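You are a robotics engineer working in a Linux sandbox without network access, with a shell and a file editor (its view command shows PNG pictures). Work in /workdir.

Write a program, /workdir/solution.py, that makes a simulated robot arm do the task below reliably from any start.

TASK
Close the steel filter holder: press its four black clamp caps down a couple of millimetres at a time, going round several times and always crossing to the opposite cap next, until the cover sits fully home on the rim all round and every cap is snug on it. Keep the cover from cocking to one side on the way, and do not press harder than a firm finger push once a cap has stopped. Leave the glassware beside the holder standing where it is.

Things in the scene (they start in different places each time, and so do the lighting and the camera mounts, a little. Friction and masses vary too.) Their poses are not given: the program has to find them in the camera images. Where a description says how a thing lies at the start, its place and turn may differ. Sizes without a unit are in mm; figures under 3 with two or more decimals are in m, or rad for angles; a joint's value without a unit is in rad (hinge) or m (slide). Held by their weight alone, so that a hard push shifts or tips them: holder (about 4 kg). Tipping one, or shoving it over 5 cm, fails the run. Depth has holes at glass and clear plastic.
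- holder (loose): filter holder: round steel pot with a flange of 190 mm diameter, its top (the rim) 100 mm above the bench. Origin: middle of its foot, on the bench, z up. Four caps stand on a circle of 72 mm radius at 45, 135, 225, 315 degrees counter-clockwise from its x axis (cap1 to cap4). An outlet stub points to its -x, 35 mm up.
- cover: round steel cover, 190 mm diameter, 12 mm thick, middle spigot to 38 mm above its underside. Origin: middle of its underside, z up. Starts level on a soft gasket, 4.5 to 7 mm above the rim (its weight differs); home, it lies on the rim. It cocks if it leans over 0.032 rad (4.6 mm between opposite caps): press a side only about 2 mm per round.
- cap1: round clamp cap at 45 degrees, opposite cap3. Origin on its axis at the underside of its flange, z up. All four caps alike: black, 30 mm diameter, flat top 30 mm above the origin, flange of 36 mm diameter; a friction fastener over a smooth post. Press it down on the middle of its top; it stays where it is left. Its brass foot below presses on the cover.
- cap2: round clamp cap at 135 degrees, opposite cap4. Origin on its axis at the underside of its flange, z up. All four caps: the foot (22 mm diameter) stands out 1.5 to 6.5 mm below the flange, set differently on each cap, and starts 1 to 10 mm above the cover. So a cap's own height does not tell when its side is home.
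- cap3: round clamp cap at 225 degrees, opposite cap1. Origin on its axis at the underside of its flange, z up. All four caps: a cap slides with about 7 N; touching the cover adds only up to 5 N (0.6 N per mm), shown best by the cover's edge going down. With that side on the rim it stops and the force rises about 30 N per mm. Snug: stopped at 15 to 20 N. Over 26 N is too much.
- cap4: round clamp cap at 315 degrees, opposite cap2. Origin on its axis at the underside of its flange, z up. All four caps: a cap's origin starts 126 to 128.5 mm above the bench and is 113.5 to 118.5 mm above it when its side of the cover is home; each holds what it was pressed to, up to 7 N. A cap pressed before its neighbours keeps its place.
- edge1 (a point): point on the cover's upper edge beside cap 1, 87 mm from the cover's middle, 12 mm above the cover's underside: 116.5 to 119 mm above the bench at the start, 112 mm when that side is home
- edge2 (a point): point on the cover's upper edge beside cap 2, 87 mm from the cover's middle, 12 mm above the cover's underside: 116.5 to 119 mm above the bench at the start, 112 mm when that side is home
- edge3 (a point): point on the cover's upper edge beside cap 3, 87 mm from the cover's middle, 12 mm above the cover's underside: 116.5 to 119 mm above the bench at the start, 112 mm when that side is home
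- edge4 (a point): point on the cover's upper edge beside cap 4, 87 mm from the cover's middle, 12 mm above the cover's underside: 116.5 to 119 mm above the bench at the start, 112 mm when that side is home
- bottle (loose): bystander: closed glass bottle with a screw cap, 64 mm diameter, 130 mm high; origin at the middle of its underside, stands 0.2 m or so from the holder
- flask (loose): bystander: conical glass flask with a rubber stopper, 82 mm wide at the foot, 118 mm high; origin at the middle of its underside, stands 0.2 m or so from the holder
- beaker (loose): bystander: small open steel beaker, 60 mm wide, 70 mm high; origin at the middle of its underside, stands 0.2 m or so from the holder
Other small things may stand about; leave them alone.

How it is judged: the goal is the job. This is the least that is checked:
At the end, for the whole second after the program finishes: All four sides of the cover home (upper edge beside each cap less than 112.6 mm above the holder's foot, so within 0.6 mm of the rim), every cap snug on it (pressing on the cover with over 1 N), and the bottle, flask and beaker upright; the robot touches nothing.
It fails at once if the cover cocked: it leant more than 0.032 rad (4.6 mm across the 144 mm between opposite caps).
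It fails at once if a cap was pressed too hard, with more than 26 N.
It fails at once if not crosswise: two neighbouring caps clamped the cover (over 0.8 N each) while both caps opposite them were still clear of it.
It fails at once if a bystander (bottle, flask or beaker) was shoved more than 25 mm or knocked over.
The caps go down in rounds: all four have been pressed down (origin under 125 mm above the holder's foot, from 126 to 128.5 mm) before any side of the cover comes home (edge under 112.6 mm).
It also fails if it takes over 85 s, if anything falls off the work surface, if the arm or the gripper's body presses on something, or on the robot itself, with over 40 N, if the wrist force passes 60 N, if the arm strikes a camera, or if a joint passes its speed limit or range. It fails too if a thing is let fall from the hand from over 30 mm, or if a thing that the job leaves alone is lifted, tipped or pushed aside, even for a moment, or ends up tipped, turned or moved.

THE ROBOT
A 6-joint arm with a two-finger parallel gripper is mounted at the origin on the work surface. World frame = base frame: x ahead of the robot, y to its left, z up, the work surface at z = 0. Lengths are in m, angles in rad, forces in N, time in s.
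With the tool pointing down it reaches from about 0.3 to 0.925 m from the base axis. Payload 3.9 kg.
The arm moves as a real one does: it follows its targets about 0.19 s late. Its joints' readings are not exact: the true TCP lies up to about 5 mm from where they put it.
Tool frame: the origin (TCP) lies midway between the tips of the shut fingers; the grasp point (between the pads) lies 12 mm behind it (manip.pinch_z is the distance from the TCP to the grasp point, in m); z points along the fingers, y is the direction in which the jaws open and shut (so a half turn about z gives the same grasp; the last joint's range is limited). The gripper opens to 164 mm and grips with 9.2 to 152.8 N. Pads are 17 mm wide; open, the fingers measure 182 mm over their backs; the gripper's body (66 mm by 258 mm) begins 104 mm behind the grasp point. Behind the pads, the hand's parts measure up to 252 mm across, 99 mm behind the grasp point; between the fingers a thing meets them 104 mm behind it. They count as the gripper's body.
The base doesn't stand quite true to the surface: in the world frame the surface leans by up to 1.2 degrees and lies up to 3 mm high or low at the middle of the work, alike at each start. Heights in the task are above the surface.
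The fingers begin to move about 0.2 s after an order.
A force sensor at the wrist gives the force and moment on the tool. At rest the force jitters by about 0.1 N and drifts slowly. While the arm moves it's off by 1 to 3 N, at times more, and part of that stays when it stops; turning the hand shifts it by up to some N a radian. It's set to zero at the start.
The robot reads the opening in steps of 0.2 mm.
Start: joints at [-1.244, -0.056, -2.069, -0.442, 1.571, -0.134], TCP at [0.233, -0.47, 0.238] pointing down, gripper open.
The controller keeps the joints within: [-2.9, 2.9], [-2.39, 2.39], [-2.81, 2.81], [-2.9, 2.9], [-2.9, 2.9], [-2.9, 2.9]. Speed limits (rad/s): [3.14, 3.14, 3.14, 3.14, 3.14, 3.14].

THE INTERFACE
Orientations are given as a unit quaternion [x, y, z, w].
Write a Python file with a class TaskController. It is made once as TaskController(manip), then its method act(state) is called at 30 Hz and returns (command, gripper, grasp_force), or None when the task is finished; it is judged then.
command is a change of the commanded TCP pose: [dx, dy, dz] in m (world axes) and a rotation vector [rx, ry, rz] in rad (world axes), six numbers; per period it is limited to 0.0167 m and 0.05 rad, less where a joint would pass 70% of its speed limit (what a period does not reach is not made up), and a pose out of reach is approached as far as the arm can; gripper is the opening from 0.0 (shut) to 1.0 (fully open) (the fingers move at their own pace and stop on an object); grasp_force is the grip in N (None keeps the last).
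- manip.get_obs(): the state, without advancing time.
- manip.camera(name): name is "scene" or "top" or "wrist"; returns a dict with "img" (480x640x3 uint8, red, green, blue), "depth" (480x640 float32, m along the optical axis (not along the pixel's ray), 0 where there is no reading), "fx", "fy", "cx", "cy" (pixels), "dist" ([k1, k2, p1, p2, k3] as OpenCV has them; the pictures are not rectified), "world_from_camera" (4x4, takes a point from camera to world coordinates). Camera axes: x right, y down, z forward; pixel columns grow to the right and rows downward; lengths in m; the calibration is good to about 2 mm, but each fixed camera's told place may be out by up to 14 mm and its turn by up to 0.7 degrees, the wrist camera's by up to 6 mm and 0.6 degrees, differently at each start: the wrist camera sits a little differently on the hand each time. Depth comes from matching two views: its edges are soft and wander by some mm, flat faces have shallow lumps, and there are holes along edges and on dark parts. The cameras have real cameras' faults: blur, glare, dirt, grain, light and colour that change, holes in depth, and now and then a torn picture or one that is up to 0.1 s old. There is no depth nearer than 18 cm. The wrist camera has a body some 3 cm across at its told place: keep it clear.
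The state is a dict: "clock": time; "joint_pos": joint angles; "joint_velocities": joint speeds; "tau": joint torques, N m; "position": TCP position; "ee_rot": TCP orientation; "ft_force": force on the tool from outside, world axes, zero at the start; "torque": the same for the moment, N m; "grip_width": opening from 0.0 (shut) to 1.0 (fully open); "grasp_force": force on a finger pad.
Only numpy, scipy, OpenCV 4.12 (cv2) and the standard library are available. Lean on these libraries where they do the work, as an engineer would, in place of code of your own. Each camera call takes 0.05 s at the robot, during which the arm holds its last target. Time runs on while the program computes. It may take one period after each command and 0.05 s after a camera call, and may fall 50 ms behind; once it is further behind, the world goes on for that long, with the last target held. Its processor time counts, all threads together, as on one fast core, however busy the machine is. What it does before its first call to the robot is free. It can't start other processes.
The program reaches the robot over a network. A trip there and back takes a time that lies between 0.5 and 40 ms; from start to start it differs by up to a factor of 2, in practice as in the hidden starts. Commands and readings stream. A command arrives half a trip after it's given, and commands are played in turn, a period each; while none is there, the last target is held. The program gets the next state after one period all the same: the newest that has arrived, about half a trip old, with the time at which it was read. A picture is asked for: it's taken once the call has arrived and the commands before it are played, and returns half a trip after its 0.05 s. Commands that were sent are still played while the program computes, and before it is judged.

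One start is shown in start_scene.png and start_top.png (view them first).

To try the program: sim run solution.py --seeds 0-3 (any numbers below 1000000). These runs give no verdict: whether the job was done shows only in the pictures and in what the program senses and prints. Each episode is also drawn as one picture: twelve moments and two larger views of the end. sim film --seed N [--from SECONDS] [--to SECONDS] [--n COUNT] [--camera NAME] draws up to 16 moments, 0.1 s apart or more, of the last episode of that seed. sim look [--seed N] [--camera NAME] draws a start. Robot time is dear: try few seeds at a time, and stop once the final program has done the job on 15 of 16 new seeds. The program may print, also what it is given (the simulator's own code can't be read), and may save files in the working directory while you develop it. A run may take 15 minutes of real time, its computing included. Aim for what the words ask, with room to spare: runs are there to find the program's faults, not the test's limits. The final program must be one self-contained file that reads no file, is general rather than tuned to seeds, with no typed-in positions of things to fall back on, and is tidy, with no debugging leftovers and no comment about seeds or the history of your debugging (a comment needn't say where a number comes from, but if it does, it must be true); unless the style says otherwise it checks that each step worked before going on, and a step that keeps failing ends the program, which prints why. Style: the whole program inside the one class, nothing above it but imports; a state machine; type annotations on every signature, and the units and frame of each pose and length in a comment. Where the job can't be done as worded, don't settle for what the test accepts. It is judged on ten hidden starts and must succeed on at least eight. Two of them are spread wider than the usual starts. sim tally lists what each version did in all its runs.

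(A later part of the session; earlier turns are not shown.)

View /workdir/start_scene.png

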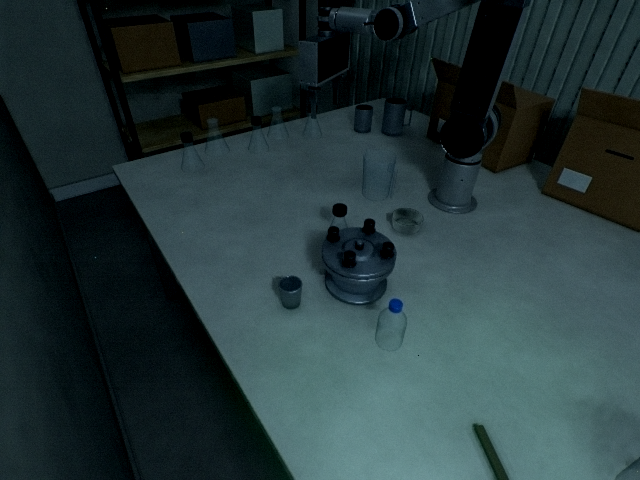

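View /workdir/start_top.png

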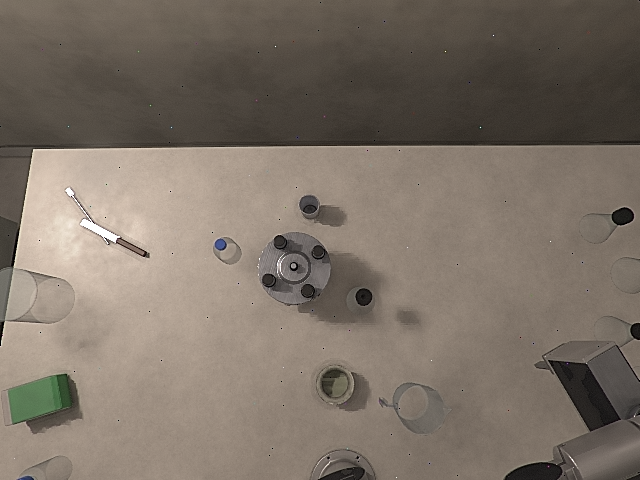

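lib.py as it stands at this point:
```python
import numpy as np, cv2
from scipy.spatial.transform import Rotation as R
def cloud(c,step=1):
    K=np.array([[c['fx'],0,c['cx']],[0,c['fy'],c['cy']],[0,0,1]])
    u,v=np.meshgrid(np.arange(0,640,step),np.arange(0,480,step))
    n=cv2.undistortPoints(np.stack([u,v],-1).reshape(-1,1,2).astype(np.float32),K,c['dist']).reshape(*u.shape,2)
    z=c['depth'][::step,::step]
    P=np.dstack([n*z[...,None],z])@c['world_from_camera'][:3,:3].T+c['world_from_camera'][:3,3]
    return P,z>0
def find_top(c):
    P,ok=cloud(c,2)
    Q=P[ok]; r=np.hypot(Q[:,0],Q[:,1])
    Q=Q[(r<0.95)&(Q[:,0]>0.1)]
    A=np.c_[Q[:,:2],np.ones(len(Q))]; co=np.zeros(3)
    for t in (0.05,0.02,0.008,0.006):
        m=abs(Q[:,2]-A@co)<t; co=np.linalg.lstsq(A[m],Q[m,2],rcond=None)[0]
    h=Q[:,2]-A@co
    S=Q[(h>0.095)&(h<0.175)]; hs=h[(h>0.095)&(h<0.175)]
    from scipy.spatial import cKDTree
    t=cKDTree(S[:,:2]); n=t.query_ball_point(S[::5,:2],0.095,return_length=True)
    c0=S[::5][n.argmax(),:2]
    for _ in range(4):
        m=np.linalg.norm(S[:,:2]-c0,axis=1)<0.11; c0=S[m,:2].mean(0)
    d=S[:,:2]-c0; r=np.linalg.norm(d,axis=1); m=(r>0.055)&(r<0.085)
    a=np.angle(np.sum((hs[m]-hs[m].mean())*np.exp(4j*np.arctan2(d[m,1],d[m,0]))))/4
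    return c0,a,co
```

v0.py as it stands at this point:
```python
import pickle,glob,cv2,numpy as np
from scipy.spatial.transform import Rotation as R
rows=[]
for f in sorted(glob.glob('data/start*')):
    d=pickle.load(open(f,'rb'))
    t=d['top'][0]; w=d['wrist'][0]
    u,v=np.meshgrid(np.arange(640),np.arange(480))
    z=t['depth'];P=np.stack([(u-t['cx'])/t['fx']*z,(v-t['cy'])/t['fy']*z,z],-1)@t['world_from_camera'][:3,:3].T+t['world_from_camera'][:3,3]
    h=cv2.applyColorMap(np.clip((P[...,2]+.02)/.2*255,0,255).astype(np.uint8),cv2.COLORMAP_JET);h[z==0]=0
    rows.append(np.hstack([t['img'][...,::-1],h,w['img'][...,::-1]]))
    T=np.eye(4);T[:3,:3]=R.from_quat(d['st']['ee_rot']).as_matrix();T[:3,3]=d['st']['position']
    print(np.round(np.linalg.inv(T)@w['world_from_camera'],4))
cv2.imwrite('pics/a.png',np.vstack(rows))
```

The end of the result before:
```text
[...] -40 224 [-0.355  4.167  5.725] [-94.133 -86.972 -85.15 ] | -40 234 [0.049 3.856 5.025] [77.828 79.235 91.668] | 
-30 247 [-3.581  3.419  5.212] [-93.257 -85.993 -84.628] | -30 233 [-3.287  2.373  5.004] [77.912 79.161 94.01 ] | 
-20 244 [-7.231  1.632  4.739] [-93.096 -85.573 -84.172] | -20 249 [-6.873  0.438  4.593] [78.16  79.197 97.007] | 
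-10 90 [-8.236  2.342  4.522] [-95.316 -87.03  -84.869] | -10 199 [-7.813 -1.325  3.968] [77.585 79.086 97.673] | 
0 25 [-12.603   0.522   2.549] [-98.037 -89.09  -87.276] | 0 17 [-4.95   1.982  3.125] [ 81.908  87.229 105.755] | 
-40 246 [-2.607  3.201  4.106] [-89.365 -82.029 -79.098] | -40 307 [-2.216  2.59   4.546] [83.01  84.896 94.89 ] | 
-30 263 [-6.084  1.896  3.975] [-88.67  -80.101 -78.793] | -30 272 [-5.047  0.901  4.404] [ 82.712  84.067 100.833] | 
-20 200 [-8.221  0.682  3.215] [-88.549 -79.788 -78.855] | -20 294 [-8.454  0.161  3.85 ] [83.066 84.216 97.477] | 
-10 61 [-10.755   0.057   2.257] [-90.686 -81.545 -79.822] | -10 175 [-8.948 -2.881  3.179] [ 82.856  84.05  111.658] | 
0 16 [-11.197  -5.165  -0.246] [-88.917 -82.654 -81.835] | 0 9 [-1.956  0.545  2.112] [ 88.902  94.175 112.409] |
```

```bash
cd /workdir; cat > probe2.py <<'E'
import pickle,time
exec(open('/workdir/probe1.py').read().replace('TaskController','Base'))
class TaskController(Base):
    def run(s):
        s.pic('top',('top',)); c0,a,co=find_top(s.pics[-1][2]); print(c0,a,co)
        C=np.r_[c0,0.33]; D=s.R; ex=D.as_matrix()[:,0]
        yield from s.move(C-0.08*ex,D,2.0); yield from s.wait(.4)
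        s.pic('over'); s.pic('over')
        yield from s.move(C+0.08*ex,R.from_euler('z',np.pi*.999)*D,4.2); yield from s.wait(.4)
        s.pic('back')
E
sim run probe2.py --seeds 1-4; ls data
```

```text
seed 1: ran (8.63 s)
  peaks (forces smoothed over 0.04 s; joint_speed as a share of its limit): {'wrist_N': 2.61, 'joint_speed': 0.49}
  printed:
    [0.4776786 0.2652378] -0.15348838547173657 [-0.01021294 -0.0011658   0.00756817]
seed 2: ran (8.61 s)
  peaks (forces smoothed over 0.04 s; joint_speed as a share of its limit): {'wrist_N': 1.78, 'joint_speed': 0.47}
  printed:
    [ 0.59264918 -0.0765521 ] 0.22048867567673855 [-0.00235406 -0.00908289  0.01793798]
seed 3: ran (8.66 s, 0.06 s of it while the program computed)
  peaks (forces smoothed over 0.04 s; joint_speed as a share of its limit): {'wrist_N': 1.9, 'joint_speed': 0.47}
  printed:
    [ 0.59299673 -0.03147458] -0.6804580568439321 [-0.00989474 -0.01974755  0.01344056]
seed 4: ran (8.62 s)
  peaks (forces smoothed over 0.04 s; joint_speed as a share of its limit): {'wrist_N': 1.76, 'joint_speed': 0.47}
  printed:
    [ 0.55877251 -0.06026316] 0.19356103563210633 [-0.01142133 -0.0106117  -0.00630789]
seed 1 drawn, picture: /workdir/pics/film_9_1.png
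seed 2 drawn, picture: /workdir/pics/film_9_2.png
seed 3 drawn, picture: /workdir/pics/film_9_3.png
seed 4 drawn, picture: /workdir/pics/film_9_4.png
4 run
p1_1799222606317283734.pkl
p1_1799222606870548962.pkl
p1_1799222607200662791.pkl
p1_1799222608450264958.pkl
run1.pkl
start_1799222041095609327.pkl
start_1799222041614476623.pkl
start_1799222042142675246.pkl
start_1799222043559978702.pkl
```

```bash
cd /workdir; cat > v5.py <<'E'
import pickle,numpy as np,glob
from lib import *
np.set_printoptions(precision=1,suppress=True,linewidth=150)
rows=[]
for f in sorted(glob.glob('data/p1_*')):
    log,pics=pickle.load(open(f,'rb'));cs=[];row=[]
    c0,a,co=find_top(pics[0][2])
    for tag,n,w,st in pics[1:]:
        P,ok=cloud(w);Rm=R.from_quat(st['ee_rot']).as_matrix();Q=((P-st['position'])@Rm)[ok&(w['depth']<.26)]*1e3
        q=Q[(abs(Q[:,1])<30)&(Q[:,2]>-40)&(Q[:,2]<-10)]
        r=np.linalg.norm(P[...,:2]-c0,axis=-1)
        zc=np.median(P[ok&(r<0.09)&(P[...,2]<0.2)][:,2]);caps=[]
        for k in range(4):
            c=c0+0.072*np.array([np.cos(a+k*np.pi/2),np.sin(a+k*np.pi/2)])
            for _ in range(4):
                m=ok&(np.linalg.norm(P[...,:2]-c,axis=-1)<0.03)&(P[...,2]>zc+0.032)&(P[...,2]<zc+0.06)
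                c=P[m][:,:2].mean(0)
            caps.append(np.r_[c,np.median(P[m][:,2]),m.sum()/1e3])
        caps=np.array(caps)*1e3;cs.append(caps.mean(0)[:3])
        print(tag,'face',np.median(q[:,0]).round(1),np.percentile(q[:,1],[5,95]).mean().round(1),'c',cs[-1],'top',c0*1e3,'r',np.linalg.norm(caps[:,:2]-cs[-1][:2],axis=1),caps[:,3],caps[:,2]-zc*1e3)
        if tag=='over':R0=Rm
        h=cv2.applyColorMap(np.clip((P[...,2]-zc+.03)/.1*255,0,255).astype(np.uint8),cv2.COLORMAP_JET);h[~ok]=0
        row+=[w['img'][:310,160:480,::-1],h[:310,160:480]]
    print('  mount err in tool',(((cs[0]+cs[1])/2-cs[2])/2)@R0)
    rows.append(np.hstack(row))
cv2.imwrite('pics/a.png',np.vstack(rows))
E
python3 v5.py
```

View /workdir/pics/a.png

```text
over face 7.3 0.2 c [598.5 -22.3 165.9] top [593.  -31.5] r [70.8 71.2 70.7 70.9] [892. 749. 629. 762.] [39.6 38.8 38.  38.5]
over face 7.3 0.1 c [598.6 -22.3 165.9] top [593.  -31.5] r [70.8 70.5 71.3 70.7] [867. 759. 634. 757.] [39.6 39.2 38.1 38.7]
back face 7.2 0.2 c [598.1 -27.4 164.7] top [593.  -31.5] r [70.5 70.7 70.8 70.6] [702. 790. 837. 763.] [39.2 37.4 37.5 39.1]
  mount err in tool [-2.2 -1.3 -0.6]
over face 2.7 1.7 c [585.2 -77.3 159.5] top [592.6 -76.6] r [71.8 71.8 71.5 71.2] [748. 673. 684. 881.] [36.2 36.4 38.1 38.8]
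over face 2.5 1.5 c [585.4 -77.2 159.5] top [592.6 -76.6] r [71.9 71.6 71.2 70.9] [725. 644. 721. 873.] [36.3 36.3 37.9 39.1]
back face 2.8 1.7 c [593.9 -86.  158.8] top [592.6 -76.6] r [71.6 71.6 71.3 71.6] [645. 697. 800. 702.] [36.7 36.4 38.2 39.1]
  mount err in tool [-5.8  1.9 -0.4]
over face 8.7 0.2 c [573.8 -60.7 158.1] top [558.8 -60.3] r [71.1 70.8 70.8 70.5] [722. 699. 739. 847.] [36.7 36.4 38.2 38. ]
over face 8.4 -0.1 c [573.8 -60.6 158.2] top [558.8 -60.3] r [71.  71.1 70.6 70.3] [741. 681. 734. 832.] [36.6 36.5 38.4 38.2]
back face 8.3 0.2 c [572.6 -63.1 157.6] top [558.8 -60.3] r [71.  70.9 71.  71.4] [614. 682. 743. 604.] [36.1 35.5 38.8 38.4]
  mount err in tool [-0.8 -1.1 -0.3]
over face 4.8 -3.5 c [nan nan nan] top [477.7 265.2] r [nan nan nan nan] [825.   0.   0. 797.] [39.2  nan  nan 39.6]
over face 4.8 -3.6 c [nan nan nan] top [477.7 265.2] r [nan nan nan nan] [784.   0.   0. 827.] [39.5  nan  nan 39.9]
back face 4.6 -3.5 c [nan nan nan] top [477.7 265.2] r [nan nan nan nan] [921.   0.   0. 905.] [38.6  nan  nan 39.8]
  mount err in tool [nan nan nan]
/workdir/v5.py:17: RuntimeWarning: Mean of empty slice.
  c=P[m][:,:2].mean(0)
numpy/_core/_methods.py:136: RuntimeWarning: invalid value encountered in divide
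  ret = um.true_divide(
numpy/_core/fromnumeric.py:3860: RuntimeWarning: Mean of empty slice.
  return _methods._mean(a, axis=axis, dtype=dtype,
numpy/_core/_methods.py:144: RuntimeWarning: invalid value encountered in scalar divide
  ret = ret.dtype.type(ret / rcount)
```

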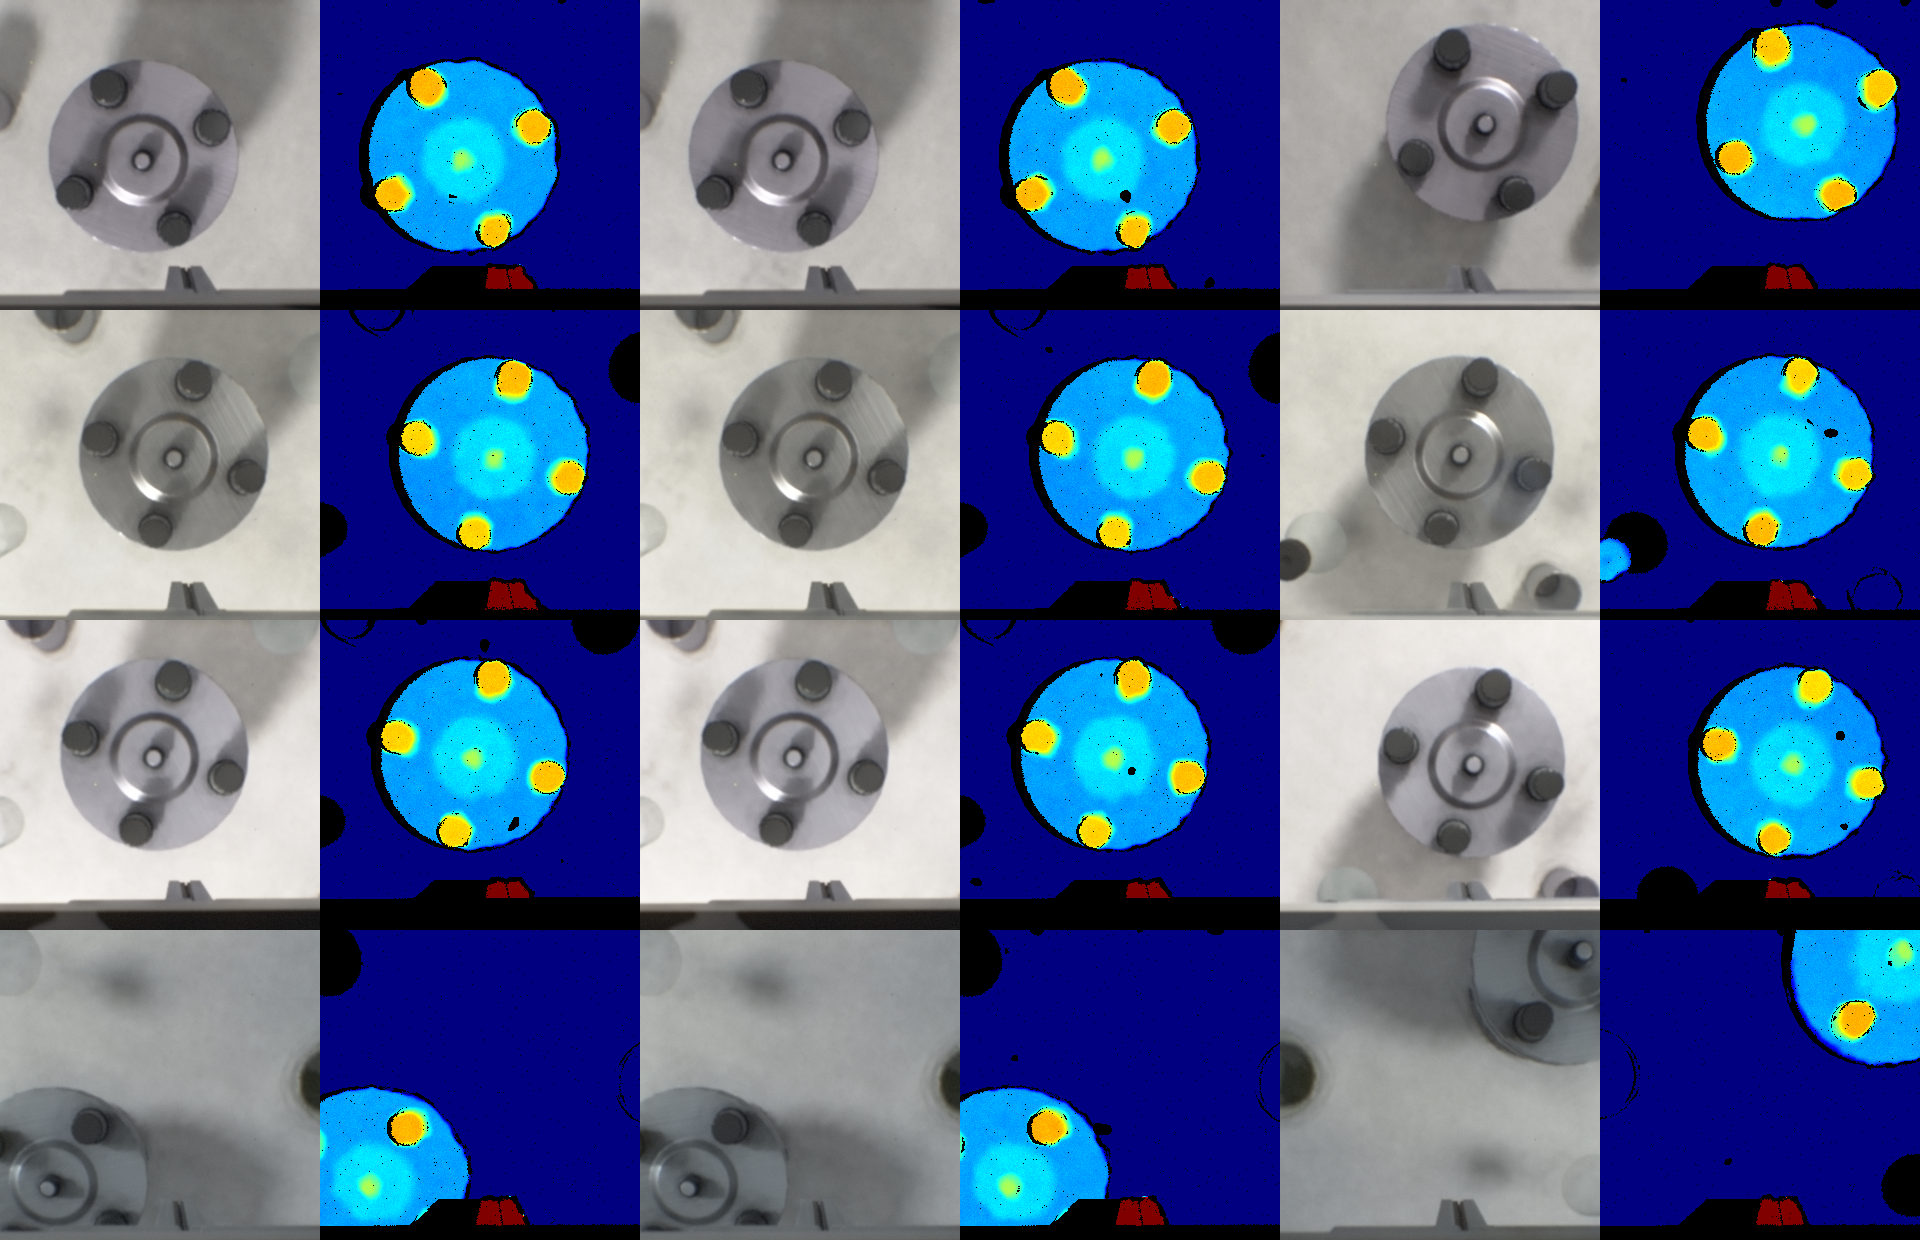

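```bash
cd /workdir; cat > solution.py <<'E'
from collections import deque
from typing import Any, Callable, Optional

import cv2
import numpy as np
from scipy.spatial import cKDTree
from scipy.spatial.transform import Rotation


class TaskController:
    """Closes the filter holder by pressing its caps crosswise with the shut fingertips."""

    DT = 1 / 30
    TIME_LIMIT = 82.0
    MAX_TRIES = 4

    CAP_CIRCLE = 0.072
    COVER_RADIUS = 0.095
    PAD_HALF_WIDTH = 0.0085
    ORDER = (0, 2, 1, 3)

    LOOK_HEIGHT = 0.32
    LOOK_BACK = 0.08
    PEAK_SPEED = 0.42
    CLEARANCE = 0.005
    HOVER = 0.0015
    STEP = 0.0022
    NUDGE = 0.0002
    SPEED = 0.0045
    SAG = 0.0002

    K_SINK = 2000.0
    K_TILT = 900.0
    K_STOP = 13000.0
    F_CONTACT = 3.5
    F_LANDED = 0.4
    F_SNUG = 15.5
    F_AIM = 18.5

    def __init__(self, manip: Any) -> None:
        self.manip = manip
        self.handlers: dict[str, Callable[[], str]] = {
            "survey": self._survey, "inspect": self._inspect, "choose": self._choose,
            "seek": self._seek, "press": self._press, "dwell": self._dwell,
            "retreat": self._retreat}
        self.mode = "survey"
        self.path: deque[np.ndarray] = deque()
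        self.target: Optional[np.ndarray] = None
        self.sent = np.zeros(3)
        self.sent_z: deque[float] = deque(maxlen=11)
        self.forces: deque[np.ndarray] = deque(maxlen=12)
        self.tries = 0
        self.presses = 0
        self.felt = np.zeros(4, bool)
        self.landing = np.full(4, -np.inf)
        self.slide: list[float] = []
        self.sag = np.full(4, self.SAG)
        self.stops: list[float] = []
        self.fresh = np.zeros(4, int)

    def act(self, state: dict[str, Any]) -> Optional[tuple[np.ndarray, float, float]]:
        self.state = state
        self.tcp = np.array(state["position"], float)
        self.forces.append(np.array(state["ft_force"], float))
        if self.target is None:
            self.target, self.sent = self.tcp.copy(), self.tcp.copy()
        if not self.path:
            if self.mode == "done":
                return None
            self.mode = self.handlers[self.mode]()
        if self.path:
            self.target = self.path.popleft()
        step = self.target - self.sent
        self.sent = self.target.copy()
        self.sent_z.append(self.sent[2])
        return np.r_[step, 0.0, 0.0, 0.0], 0.0, 40.0

    def _fail(self, reason: str) -> str:
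        print(f"Stopped: {reason}")
        return "retreat"

    def _retry(self, reason: str) -> str:
        self.tries += 1
        return self._fail(reason) if self.tries >= self.MAX_TRIES else self.mode

    def _survey(self) -> str:
        found = self._find_holder(self.manip.camera("top"))
        if found is None:
            return self._retry("the top camera does not show the holder")
        self.cover, self.tries = found, 0
        self._plan_look()
        return "inspect"

    def _inspect(self) -> str:
        picture = self.manip.camera("wrist")
        caps = self._find_caps(picture)
        if caps is None:
            return self._retry("the wrist camera does not show four caps")
        self.caps, self.tries = caps, 0
        self._plan_line(caps[0] + [0, 0, 0.012], 0.25)
        return "choose"

    def _choose(self) -> str:
        if len(self.stops) >= 5 and max(self.stops[-3:]) < 0.0004 and (len(self.stops) >= 8 or max(self.stops[-4:]) < 0.0004):
            print("done")
            return "retreat"
        if self.state["clock"] > self.TIME_LIMIT - 2:
            return self._fail("out of time")
        self.cap = i = self.ORDER[self.presses % 4]
        self.stroke = self._stroke(i)
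        hover = self.HOVER if self.felt[i] else (0.003 if self.felt.any() else 0.005)
        self._plan_hop(self.caps[i] + [0, 0, hover])
        self.trace: list[tuple[float, float]] = []
        return "seek"

    def _stroke(self, i: int) -> float:
        depth = self.landing - self.caps[:, 2]
        o = (i + 2) % 4
        if not np.isfinite(depth[i]):
            return self.STEP
        if not np.isfinite(depth[o]):
            return self.NUDGE
        if not np.isfinite(depth).all():
            goal = min(depth[o] + (0.001 if i < 2 else 0), 0.003)
        elif self.stops or i < 2:
            goal = depth[o] + 0.002
        else:
            goal = depth[o]
        if self.stops:
            return self.STEP
        return float(np.clip(goal - depth[i], self.NUDGE, self.STEP))

    def _seek(self) -> str:
        i = self.cap
        f = np.array(self.forces)
        base = np.median(f[-9:-2], axis=0)
        if f[-1, 2] - base[2] > self.F_CONTACT and self.tcp[2] < self.caps[i, 2] + (0.001 if self.felt[i] else 0.01):
            self.base = f[-8:-2].mean(axis=0)
            if not self.felt[i]:
                shift = self.tcp[2] - self.caps[i, 2]
                if not self.felt.any():
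                    self.caps[:, 2] += shift
                self.caps[i, 2] = self.tcp[2]
                self.felt[i] = True
            self.ticks = 0
            return self._press()
        if self.tcp[2] < self.caps[i, 2] - (0.002 if self.felt[i] else 0.012):
            return self._fail("no cap under the fingers")
        floor = self.caps[i, 2] - self.stroke - self.sag[i] if self.felt[i] else -np.inf
        self.target[2] = max(self.target[2] - self.SPEED * self.DT, floor)
        return "seek"

    def _push(self) -> float:
        force = self.forces[-1] - self.base
        self.trace.append((self.tcp[2], force[2]))
        self.target[:2] += 0.00015 * force[:2] * self.DT * self.RELIEF
        return force[2]

    RELIEF = 1.0

    def _press(self) -> str:
        i = self.cap
        push = self._push()
        floor = self.caps[i, 2] - self.stroke - self.sag[i]
        landed = False
        if not np.isfinite(self.landing[i]) and len(self.trace) >= 7:
            recent = np.mean([f for _, f in self.trace[-3:]])
            ref = np.median(self.slide) if self.slide else np.mean([f for _, f in self.trace[2:6]])
            landed = recent - ref > self.F_LANDED + 0.1
        if push >= self.F_SNUG or landed or self.target[2] <= floor + 1e-6:
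            self.ticks = 0
            return "dwell"
        pending = np.mean(list(self.sent_z)[:-2]) - self.target[2]
        step = np.clip((self.F_AIM - push) / self.K_STOP - pending, 0.0, self.SPEED * self.DT)
        self.target[2] = max(self.target[2] - step, floor)
        return "press"

    def _dwell(self) -> str:
        i = self.cap
        self._push()
        self.ticks += 1
        if self.ticks < 11:
            return "dwell"
        push = float(np.mean([f for _, f in self.trace[-4:]]))
        moved = self.caps[i, 2] - self.tcp[2]
        self.caps[i, 2] = self.tcp[2]
        if push >= self.F_SNUG - 0.5:
            self.stops.append(moved)
        else:
            self.sag[i] = self.tcp[2] - self.target[2]
            self._learn(i, push)
        print(f"{self.state['clock']:.1f} cap {i} stroke {self.stroke*1e3:.2f} moved {moved*1e3:.2f} push {push:.2f} base {self.base.round(2)} lat {(self.forces[-1]-self.base)[:2].round(1)} sag {(self.tcp-self.target)[2]*1e3:.2f} depth {((self.landing-self.caps[:,2])*1e3).round(1)}")
        self.presses += 1
        return self._choose()

    def _learn(self, i: int, push: float) -> None:
        if self.presses < 4:
            self.slide.append(float(np.mean([f for _, f in self.trace[2:8]])))
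        load = push - np.median(self.slide)
        depth = self.landing - self.caps[:, 2]
        if np.isfinite(depth[i]):
            return
        if load < self.F_LANDED:
            self.slide.append(push)
            return
        trial = np.tile(depth, (100, 1))
        trial[:, i] = np.linspace(-0.002, 0.008, 100)
        loads = self._load(trial, i)
        self.landing[i] = self.caps[i, 2] + trial[np.argmin(abs(loads - load)), i]

    def _load(self, depth: np.ndarray, i: int) -> np.ndarray:
        def energy(u: np.ndarray) -> np.ndarray:
            deep = np.maximum(u[:, :2], u[:, 2:])
            mean = (u[:, :2] + u[:, 2:]) / 2
            kz, kt = self.K_SINK, self.K_TILT
            sink = np.max([np.zeros(len(u)), kt * deep.max(1) / (kz + kt),
                           kt * deep.sum(1) / (kz + 2 * kt), mean.max(1)], axis=0)
            tilt = np.maximum(deep - sink[:, None], 0)
            return (kz * sink ** 2 + kt * (tilt ** 2).sum(1)) / 2
        return (energy(depth + 1e-6 * np.eye(4)[i]) - energy(depth)) / 1e-6

    def _retreat(self) -> str:
        self._plan_line(self.target + [0, 0, 0.04], 0.3)
        return "done"

    @staticmethod
    def _ease(u: np.ndarray) -> np.ndarray:
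        return (1 - np.cos(np.pi * np.clip(u, 0, 1))) / 2

    def _plan_line(self, goal: np.ndarray, settle: float) -> None:
        duration = max(0.4, np.pi / 2 * np.linalg.norm(goal - self.target) / self.PEAK_SPEED)
        t = np.arange(self.DT, duration + settle + self.DT, self.DT)
        self.path.extend(self.target + np.outer(self._ease(t / duration), goal - self.target))

    def _plan_look(self) -> None:
        ahead = Rotation.from_quat(self.state["ee_rot"]).apply([1, 0, 0])
        self._plan_line(self.cover - self.LOOK_BACK * ahead + [0, 0, 0.21], 0.4)

    def _plan_hop(self, goal: np.ndarray) -> None:
        start = self.target
        span = np.linalg.norm((goal - start)[:2])
        cross = 1.55 * np.sqrt(span)
        high = max(start[2] + self.CLEARANCE * (span > 0.02), goal[2] + self.CLEARANCE - self.HOVER)
        t = np.arange(self.DT, cross + 0.16 + self.DT, self.DT)
        points = start + np.outer(self._ease((t - 0.07) / max(cross, 0.05)), goal - start)
        points[:, 2] = (start[2] + (high - start[2]) * self._ease(t / 0.15)
                        + (goal[2] - high) * self._ease((t - t[-1] + 0.25) / 0.25))
        self.path.extend(points)

    @staticmethod
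    def _cloud(picture: dict[str, Any], stride: int) -> np.ndarray:
        depth = picture["depth"][::stride, ::stride]
        rows, cols = np.nonzero(depth > 0)
        matrix = np.array([[picture["fx"], 0, picture["cx"]], [0, picture["fy"], picture["cy"]], [0, 0, 1]])
        pixels = (np.c_[cols, rows] * stride).astype(np.float32).reshape(-1, 1, 2)
        rays = cv2.undistortPoints(pixels, matrix, np.asarray(picture["dist"])).reshape(-1, 2)
        pose = np.asarray(picture["world_from_camera"])
        return (np.c_[rays, np.ones(len(rays))] * depth[rows, cols, None]) @ pose[:3, :3].T + pose[:3, 3]

    @staticmethod
    def _heights(points: np.ndarray, use: np.ndarray, level: float, bands: tuple[float, ...]) -> np.ndarray:
        design = np.c_[points[:, :2], np.ones(len(points))]
        height = points[:, 2] - level
        for band in bands:
            near = use & (abs(height) < band)
            height = points[:, 2] - design @ np.linalg.lstsq(design[near], points[near, 2], rcond=None)[0]
        return height

    def _find_holder(self, picture: dict[str, Any]) -> Optional[np.ndarray]:
        points = self._cloud(picture, 3)
        reach = np.hypot(points[:, 0], points[:, 1])
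        points = points[(reach > 0.2) & (reach < 1.0)]
        height = self._heights(points, np.ones(len(points), bool), 0.0, (0.05, 0.02, 0.008))
        raised = points[(height > 0.095) & (height < 0.175)]
        if len(raised) < 100:
            return None
        tree = cKDTree(raised[:, :2])
        score = (2 * tree.query_ball_point(raised[:, :2], self.COVER_RADIUS, return_length=True)
                 - tree.query_ball_point(raised[:, :2], 0.13, return_length=True))
        centre = raised[np.argmax(score), :2]
        for _ in range(3):
            disc = raised[tree.query_ball_point(centre, self.COVER_RADIUS + 0.015)]
            centre = disc[:, :2].mean(axis=0)
        spread = np.sqrt(np.linalg.eigvalsh(np.cov(disc[:, :2].T)))
        if abs(spread - self.COVER_RADIUS / 2).max() > 0.012:
            return None
        return np.r_[centre, np.median(disc[:, 2])]

    def _find_caps(self, picture: dict[str, Any]) -> Optional[np.ndarray]:
        points = self._cloud(picture, 2)
        hand = Rotation.from_quat(self.state["ee_rot"]).as_matrix()
        tool = (points - self.tcp) @ hand
        fingers = tool[(np.hypot(tool[:, 0], tool[:, 1]) < 0.035) & (tool[:, 2] > -0.04) & (tool[:, 2] < -0.01)]
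        if len(fingers) < 40:
            return None
        error = [np.median(fingers[:, 0]) - self.PAD_HALF_WIDTH, np.percentile(fingers[:, 1], [5, 95]).mean(), 0]
        points = points - hand @ error
        points = points[(np.linalg.norm(points[:, :2] - self.cover[:2], axis=1) < 0.135)
                        & (abs(points[:, 2] - self.cover[2]) < 0.075)]
        if len(points) < 2000:
            return None
        level = np.median(points[:, 2])
        centre = points[abs(points[:, 2] - level) < 0.015, :2].mean(axis=0)
        offset = points[:, :2] - centre
        radius = np.linalg.norm(offset, axis=1)
        height = self._heights(points, (radius > 0.05) & (radius < 0.09), level, (0.008, 0.003))
        raised = (height > 0.03) & (height < 0.05) & (radius > 0.045) & (radius < 0.1)
        turn = np.angle(np.exp(4j * np.arctan2(offset[raised, 1], offset[raised, 0])).sum()) / 4
        corners = self.CAP_CIRCLE * 1j ** np.arange(4)
        tops = []
        for guess in corners * np.exp(1j * turn):
            near = raised & (np.linalg.norm(offset - [guess.real, guess.imag], axis=1) < 0.03)
            if near.sum() < 60:
                return None
            near &= height > np.median(height[near]) - 0.003
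            tops.append([*points[near, :2].mean(axis=0), np.median(points[near, 2])])
        tops = np.array(tops)
        seen = tops[:, 0] + 1j * tops[:, 1]
        fitted = seen.mean() + corners * np.exp(1j * np.angle((seen * corners.conj()).sum()))
        if abs(fitted - seen).max() > 0.004:
            return None
        return np.c_[fitted.real, fitted.imag, tops[:, 2]]
E
cat > mkdev.sh <<'E'
#!/bin/bash
# development wrapper: solution.py plus logging
sed 's/^class TaskController/class Core/' solution.py > dev.py
cat >> dev.py <<'P'


import pickle, time
class Spy:
    def __init__(s, m): s.m = m; s.pics = []
    def camera(s, n):
        p = s.m.camera(n); s.pics.append((n, p, s.m.get_obs())); return p
    def __getattr__(s, n): return getattr(s.m, n)
class TaskController(Core):
    def __init__(s, manip):
        super().__init__(Spy(manip)); s.log = []
    def act(s, st):
        mode = s.mode if not s.path else 'move'
        r = super().act(st)
        s.log.append(dict(st, mode=mode, cmd=s.sent.copy(), cap=getattr(s, 'cap', -1), n=s.presses, landing=s.landing.copy()))
        if r is None:
            f = f'data/r_{time.time_ns()}.pkl'; print(f)
            pickle.dump((s.log, s.manip.pics[:6]), open(f, 'wb'))
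        return r
P
E
chmod +x mkdev.sh; ./mkdev.sh; cat > t0.py <<'E'
import pickle,glob,numpy as np,time
from solution import TaskController as T
np.set_printoptions(precision=4,suppress=True)
for f in sorted(glob.glob('data/start*')):
    t=T(None);a=time.process_time();print(t._find_holder(pickle.load(open(f,'rb'))['top'][0]),time.process_time()-a)
for f in sorted(glob.glob('data/p1_*')):
    log,pics=pickle.load(open(f,'rb'));t=T(None);t.cover=t._find_holder(pics[0][2]);t.state=pics[1][3];t.tcp=t.state['position'];a=time.process_time();print(t.cover,t._find_caps(pics[1][2]),time.process_time()-a)
E
python3 t0.py && sim run dev.py --seeds 1-2
```

```text
[ 0.5929 -0.0313  0.1283] 0.07496538100000016
[ 0.5929 -0.0759  0.1362] 0.034116884000000125
[0.4773 0.2654 0.1208] 0.041728514000000105
[ 0.6316 -0.0316  0.1233] 0.036899202999999936
[ 0.5929 -0.0313  0.1283] [[ 0.6554 -0.068   0.1668]
 [ 0.6439  0.0332  0.1661]
 [ 0.5428  0.0217  0.1652]
 [ 0.5543 -0.0794  0.1659]] 0.01709875999999988
[ 0.5929 -0.0759  0.1362] [[ 0.6597 -0.0666  0.1584]
 [ 0.5742 -0.0114  0.1585]
 [ 0.5189 -0.0969  0.1603]
 [ 0.6045 -0.1522  0.1611]] 0.017712847999999948
[ 0.5585 -0.0603  0.1086] [[ 0.6444 -0.0454  0.1577]
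 [ 0.5591  0.0101  0.1572]
 [ 0.5036 -0.0752  0.1591]
 [ 0.5889 -0.1308  0.159 ]] 0.01525194200000013
[0.4773 0.2654 0.1208] None 0.014281712999999918
seed 1: ran (82.75 s, 0.05 s of it while the program computed)
  peaks (forces smoothed over 0.04 s; joint_speed as a share of its limit): {'wrist_N': 18.41, 'joint_speed': 0.38}
  printed:
    7.5 cap 0 stroke 2.20 moved 1.26 push 6.33 base [0.02 0.14 0.08] lat [-2.8 -1.2] sag 1.14 depth [-inf -inf -inf -inf]
    9.6 cap 2 stroke 2.20 moved 1.29 push 6.33 base [-0.1   0.1   0.05] lat [-2.3 -1.8] sag 1.11 depth [-inf -inf -inf -inf]
    11.9 cap 1 stroke 2.20 moved 1.17 push 6.13 base [0.16 0.17 0.08] lat [-2.6 -1.8] sag 1.23 depth [-inf -inf -inf -inf]
    14.0 cap 3 stroke 2.20 moved 1.26 push 5.99 base [0.31 0.27 0.21] lat [-3.1 -0.8] sag 1.14 depth [-inf -inf -inf -inf]
    16.1 cap 0 stroke 2.20 moved 1.60 push 6.25 base [ 0.08 -0.01 -0.05] lat [-2.5 -1.3] sag 1.75 depth [-inf -inf -inf -inf]
    18.4 cap 2 stroke 2.20 moved 2.06 push 6.44 base [ 0.22  0.24 -0.01] lat [-2.4 -1.5] sag 1.25 depth [-inf -inf -inf -inf]
    20.6 cap 1 stroke 2.20 moved 1.72 push 6.09 base [-0.12 -0.21  0.03] lat [-2.  -1.3] sag 1.71 depth [-inf -inf -inf -inf]
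    22.9 cap 3 stroke 2.20 moved 2.11 push 6.38 base [-0.    0.11  0.1 ] lat [-2.4 -0.3] sag 1.24 depth [-inf -inf -inf -inf]
    25.2 cap 0 stroke 2.20 moved 2.18 push 5.95 base [-0.23 -0.09  0.6 ] lat [-2.  -0.9] sag 1.77 depth [-inf -inf -inf -inf]
    27.5 cap 2 stroke 2.20 moved 2.18 push 6.17 base [ 0.22  0.06 -0.02] lat [-2.1 -1.5] sag 1.27 depth [-inf -inf -inf -inf]
    29.8 cap 1 stroke 2.20 moved 2.16 push 6.39 base [0.15 0.04 0.04] lat [-1.9 -1.5] sag 1.75 depth [-inf -inf -inf -inf]
    32.1 cap 3 stroke 2.20 moved 2.18 push 6.21 base [0.15 0.18 0.09] lat [-2.6 -0.4] sag 1.26 depth [-inf -inf -inf -inf]
    34.4 cap 0 stroke 2.20 moved 2.08 push 7.22 base [-0.47 -0.05  0.55] lat [-2.5 -1.6] sag 1.89 depth [ 1.4 -inf -inf -inf]
    36.7 cap 2 stroke 2.20 moved 2.18 push 6.28 base [0.09 0.11 0.29] lat [-2.1 -1.9] sag 1.29 depth [ 1.4 -inf -inf -inf]
    39.0 cap 1 stroke 2.20 moved 2.19 push 6.53 base [-0.06  0.26  0.1 ] lat [-1.7 -1.8] sag 1.76 depth [ 1.4 -inf -inf -inf]
    41.4 cap 3 stroke 2.20 moved 2.22 push 6.26 base [-0.03  0.2   0.34] lat [-2.3 -0.4] sag 1.24 depth [ 1.4 -inf -inf -inf]
    43.2 cap 0 stroke 0.20 moved 0.35 push 7.28 base [-0.4  -0.11  0.69] lat [-4.  -1.4] sag 1.74 depth [ 1.8 -inf -inf -inf]
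    45.4 cap 2 stroke 2.20 moved 1.35 push 7.75 base [ 0.1   0.06 -0.08] lat [-3.1 -2. ] sag 1.27 depth [ 1.8 -inf  1.3 -inf]
    47.6 cap 1 stroke 2.20 moved 1.81 push 7.40 base [-0.01 -0.21  0.14] lat [-2.8 -1.9] sag 1.81 depth [ 1.8  2.8  1.3 -inf]
    49.7 cap 3 stroke 2.20 moved 1.40 push 7.52 base [0.13 0.05 0.38] lat [-3.8 -1. ] sag 1.25 depth [1.8 2.8 1.3 0.6]
    51.9 cap 0 stroke 1.55 moved 1.37 push 8.16 base [-0.37 -0.01  0.92] lat [-3.7 -1.9] sag 1.92 depth [3.2 2.8 1.3 0.6]
    54.1 cap 2 stroke 1.82 moved 1.67 push 8.66 base [0.09 0.1  0.41] lat [-3.6 -2.1] sag 1.42 depth [3.2 2.8 3.  0.6]
    56.0 cap 1 stroke 0.20 moved 0.43 push 6.18 base [-0.02  0.08  0.33] lat [-2.9 -1.7] sag 1.59 depth [3.2 3.3 3.  0.6]
    58.3 cap 3 stroke 2.20 moved 2.08 push 9.04 base [0.13 0.36 0.11] lat [-4.1 -0.9] sag 1.38 depth [3.2 3.3 3.  2.7]
    60.7 cap 0 stroke 1.85 moved 1.52 push 11.08 base [-0.32  0.04  0.81] lat [-5.  -2.4] sag 2.25 depth [4.7 3.3 3.  2.7]
    63.0 cap 2 stroke 1.67 moved 1.54 push 9.75 base [ 0.16 -0.1   0.38] lat [-3.5 -2.5] sag 1.54 depth [4.7 3.3 4.5 2.7]
    65.1 cap 1 stroke 1.43 moved 1.33 push 6.22 base [-0.2  -0.18  0.62] lat [-2.2 -1.6] sag 1.69 depth [4.7 4.6 4.5 2.7]
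    67.4 cap 3 stroke 1.90 moved 1.74 push 11.70 base [0.14 0.04 0.46] lat [-5.8 -1.6] sag 1.53 depth [4.7 4.6 4.5 4.4]
    70.2 cap 0 stroke 1.88 moved 0.80 push 16.63 base [-0.38 -0.32  0.74] lat [-5.7 -2.2] sag 2.74 depth [5.5 4.6 4.5 4.4]
    73.1 cap 2 stroke 2.20 moved 1.61 push 15.77 base [0.25 0.11 0.07] lat [-4.7 -2.4] sag 2.14 depth [5.5 4.6 6.2 4.4]
    75.6 cap 1 stroke 2.20 moved 1.49 push 14.73 base [-0.52 -0.21  0.81] lat [-5.7 -3.3] sag 2.40 depth [5.5 6.1 6.2 4.4]
    77.9 cap 3 stroke 2.20 moved 0.58 push 16.44 base [0.32 0.08 0.35] lat [-7.5 -1.6] sag 1.72 depth [5.5 6.1 6.2 5. ]
    80.7 cap 0 stroke 2.20 moved -0.06 push 16.74 base [0.17 0.   0.28] lat [-6.  -2.2] sag 3.24 depth [5.4 6.1 6.2 5. ]
    Stopped: out of time
    data/r_1799222825164555715.pkl
seed 2: ran (83.51 s)
  peaks (forces smoothed over 0.04 s; joint_speed as a share of its limit): {'wrist_N': 18.87, 'joint_speed': 0.28}
  printed:
    5.4 cap 0 stroke 2.20 moved 1.23 push 5.71 base [ 0.19 -0.15  0.67] lat [-3.5  0.5] sag 1.17 depth [-inf -inf -inf -inf]
    7.7 cap 2 stroke 2.20 moved 1.33 push 6.10 base [ 0.06 -0.1   0.17] lat [-3.2  0.7] sag 1.07 depth [-inf -inf -inf -inf]
    9.9 cap 1 stroke 2.20 moved 1.13 push 6.53 base [ 0.19 -0.3  -0.15] lat [-3.   0.3] sag 1.27 depth [-inf  0.7 -inf -inf]
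    12.2 cap 3 stroke 2.20 moved 1.11 push 6.30 base [ 0.04 -0.19  0.07] lat [-2.6  0.5] sag 1.29 depth [-inf  0.7 -inf -inf]
    14.3 cap 0 stroke 2.20 moved 1.66 push 5.98 base [-0.14 -0.32  0.17] lat [-1.7  0.3] sag 1.71 depth [-inf  0.7 -inf -inf]
    16.6 cap 2 stroke 2.20 moved 1.95 push 5.92 base [0.01 0.13 0.37] lat [-2.5  0.7] sag 1.33 depth [-inf  0.7 -inf -inf]
    18.5 cap 1 stroke 0.20 moved 0.05 push 6.31 base [-0.05 -0.27  0.18] lat [-1.7  0.3] sag 1.42 depth [-inf  0.8 -inf -inf]
    20.8 cap 3 stroke 2.20 moved 1.83 push 6.10 base [-0.08 -0.09 -0.03] lat [-1.6  0.6] sag 1.66 depth [-inf  0.8 -inf -inf]
    23.1 cap 0 stroke 2.20 moved 2.13 push 6.14 base [ 0.2  -0.35  0.27] lat [-1.8  0.2] sag 1.78 depth [-inf  0.8 -inf -inf]
    25.2 cap 2 stroke 2.20 moved 1.60 push 6.84 base [ 0.13 -0.27  0.25] lat [-3.3  0.9] sag 1.35 depth [-inf  0.8  1.3 -inf]
    27.1 cap 1 stroke 0.20 moved 0.15 push 6.41 base [-0.12 -0.49 -0.1 ] lat [-2.3  0. ] sag 1.47 depth [-inf  0.9  1.3 -inf]
    29.5 cap 3 stroke 2.20 moved 2.17 push 6.27 base [ 0.27 -0.14  0.13] lat [-1.9  0.5] sag 1.69 depth [-inf  0.9  1.3 -inf]
    31.6 cap 0 stroke 2.20 moved 1.18 push 7.07 base [-0.07 -0.34  0.04] lat [-2.6  0.4] sag 1.80 depth [ 0.8  0.9  1.3 -inf]
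    33.5 cap 2 stroke 0.20 moved 0.32 push 7.43 base [-0.12 -0.04  0.13] lat [-4.1  0.8] sag 1.23 depth [ 0.8  0.9  1.7 -inf]
    35.4 cap 1 stroke 0.20 moved 0.20 push 6.11 base [-0.17 -0.27  0.04] lat [-2.1  0.1] sag 1.47 depth [ 0.8  1.1  1.7 -inf]
    37.7 cap 3 stroke 2.20 moved 1.86 push 7.44 base [ 0.14 -0.12  0.11] lat [-2.4  0.9] sag 1.77 depth [0.8 1.1 1.7 1.5]
    40.1 cap 0 stroke 2.20 moved 1.95 push 8.41 base [ 0.06 -0.06  0.07] lat [-3.1  0.1] sag 2.05 depth [2.8 1.1 1.7 1.5]
    42.1 cap 2 stroke 1.13 moved 0.97 push 8.45 base [ 0.11 -0.27 -0.03] lat [-4.6  0.9] sag 1.38 depth [2.8 1.1 2.6 1.5]
    44.4 cap 1 stroke 2.20 moved 2.04 push 6.04 base [0.14 0.03 0.13] lat [-1.8 -0.2] sag 1.62 depth [2.8 3.2 2.6 1.5]
    46.7 cap 3 stroke 1.64 moved 1.62 push 7.70 base [-0.1  -0.14 -0.01] lat [-2.5  1.1] sag 1.79 depth [2.8 3.2 2.6 3.2]
    49.1 cap 0 stroke 1.85 moved 1.71 push 9.68 base [ 0.19 -0.13  0.02] lat [-3.4  0.5] sag 2.18 depth [4.5 3.2 2.6 3.2]
    51.5 cap 2 stroke 1.86 moved 1.61 push 9.66 base [0.1  0.1  0.19] lat [-4.2  1.4] sag 1.63 depth [4.5 3.2 4.2 3.2]
    53.7 cap 1 stroke 1.98 moved 1.99 push 5.91 base [-0.22 -0.32 -0.  ] lat [-1.7  0.3] sag 1.61 depth [4.5 5.2 4.2 3.2]
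    56.1 cap 3 stroke 2.01 moved 1.93 push 8.41 base [-0.25 -0.2   0.13] lat [-2.6  1. ] sag 1.88 depth [4.5 5.2 4.2 5.1]
    58.6 cap 0 stroke 1.75 moved 1.57 push 10.62 base [-0.04 -0.01  0.14] lat [-3.6  0.3] sag 2.36 depth [6.1 5.2 4.2 5.1]
    61.1 cap 2 stroke 1.82 moved 1.61 push 11.04 base [-0.    0.09  0.04] lat [-4.4  1.1] sag 1.84 depth [6.1 5.2 5.8 5.1]
    63.3 cap 1 stroke 1.91 moved 1.89 push 6.30 base [ 0.14 -0.06 -0.02] lat [-1.9  0.2] sag 1.64 depth [6.1 7.1 5.8 5.1]
    65.9 cap 3 stroke 1.98 moved 1.52 push 13.37 base [0.14 0.04 0.23] lat [-5.6  1.8] sag 2.33 depth [6.1 7.1 5.8 6.6]
    68.8 cap 0 stroke 1.79 moved 1.14 push 15.77 base [ 0.06  0.07 -0.07] lat [-4.8  0.6] sag 3.02 depth [7.2 7.1 5.8 6.6]
    72.0 cap 2 stroke 2.20 moved 1.53 push 16.13 base [-0.08  0.17  0.08] lat [-4.4  1.4] sag 2.50 depth [7.2 7.1 7.4 6.6]
    74.3 cap 1 stroke 2.20 moved 2.19 push 6.42 base [-0.04 -0.06  0.17] lat [-1.6  0.1] sag 1.64 depth [7.2 9.3 7.4 6.6]
    77.0 cap 3 stroke 2.20 moved 0.41 push 16.45 base [-0.27 -0.13  0.08] lat [-5.8  2.1] sag 2.52 depth [7.2 9.3 7.4 7. ]
    79.4 cap 0 stroke 2.20 moved 0.12 push 16.77 base [-0.33 -0.13  0.27] lat [-6.9  0.8] sag 2.60 depth [7.3 9.3 7.4 7. ]
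    81.5 cap 2 stroke 2.20 moved 0.08 push 16.46 base [ 0.06  0.05 -0.05] lat [-8.3  1.9] sag 1.72 depth [7.3 9.3 7.5 7. ]
    Stopped: out of time
    data/r_1799222827691721480.pkl
seed 1 drawn, picture: /workdir/pics/film_11_1.png
seed 2 drawn, picture: /workdir/pics/film_11_2.png
2 run
```

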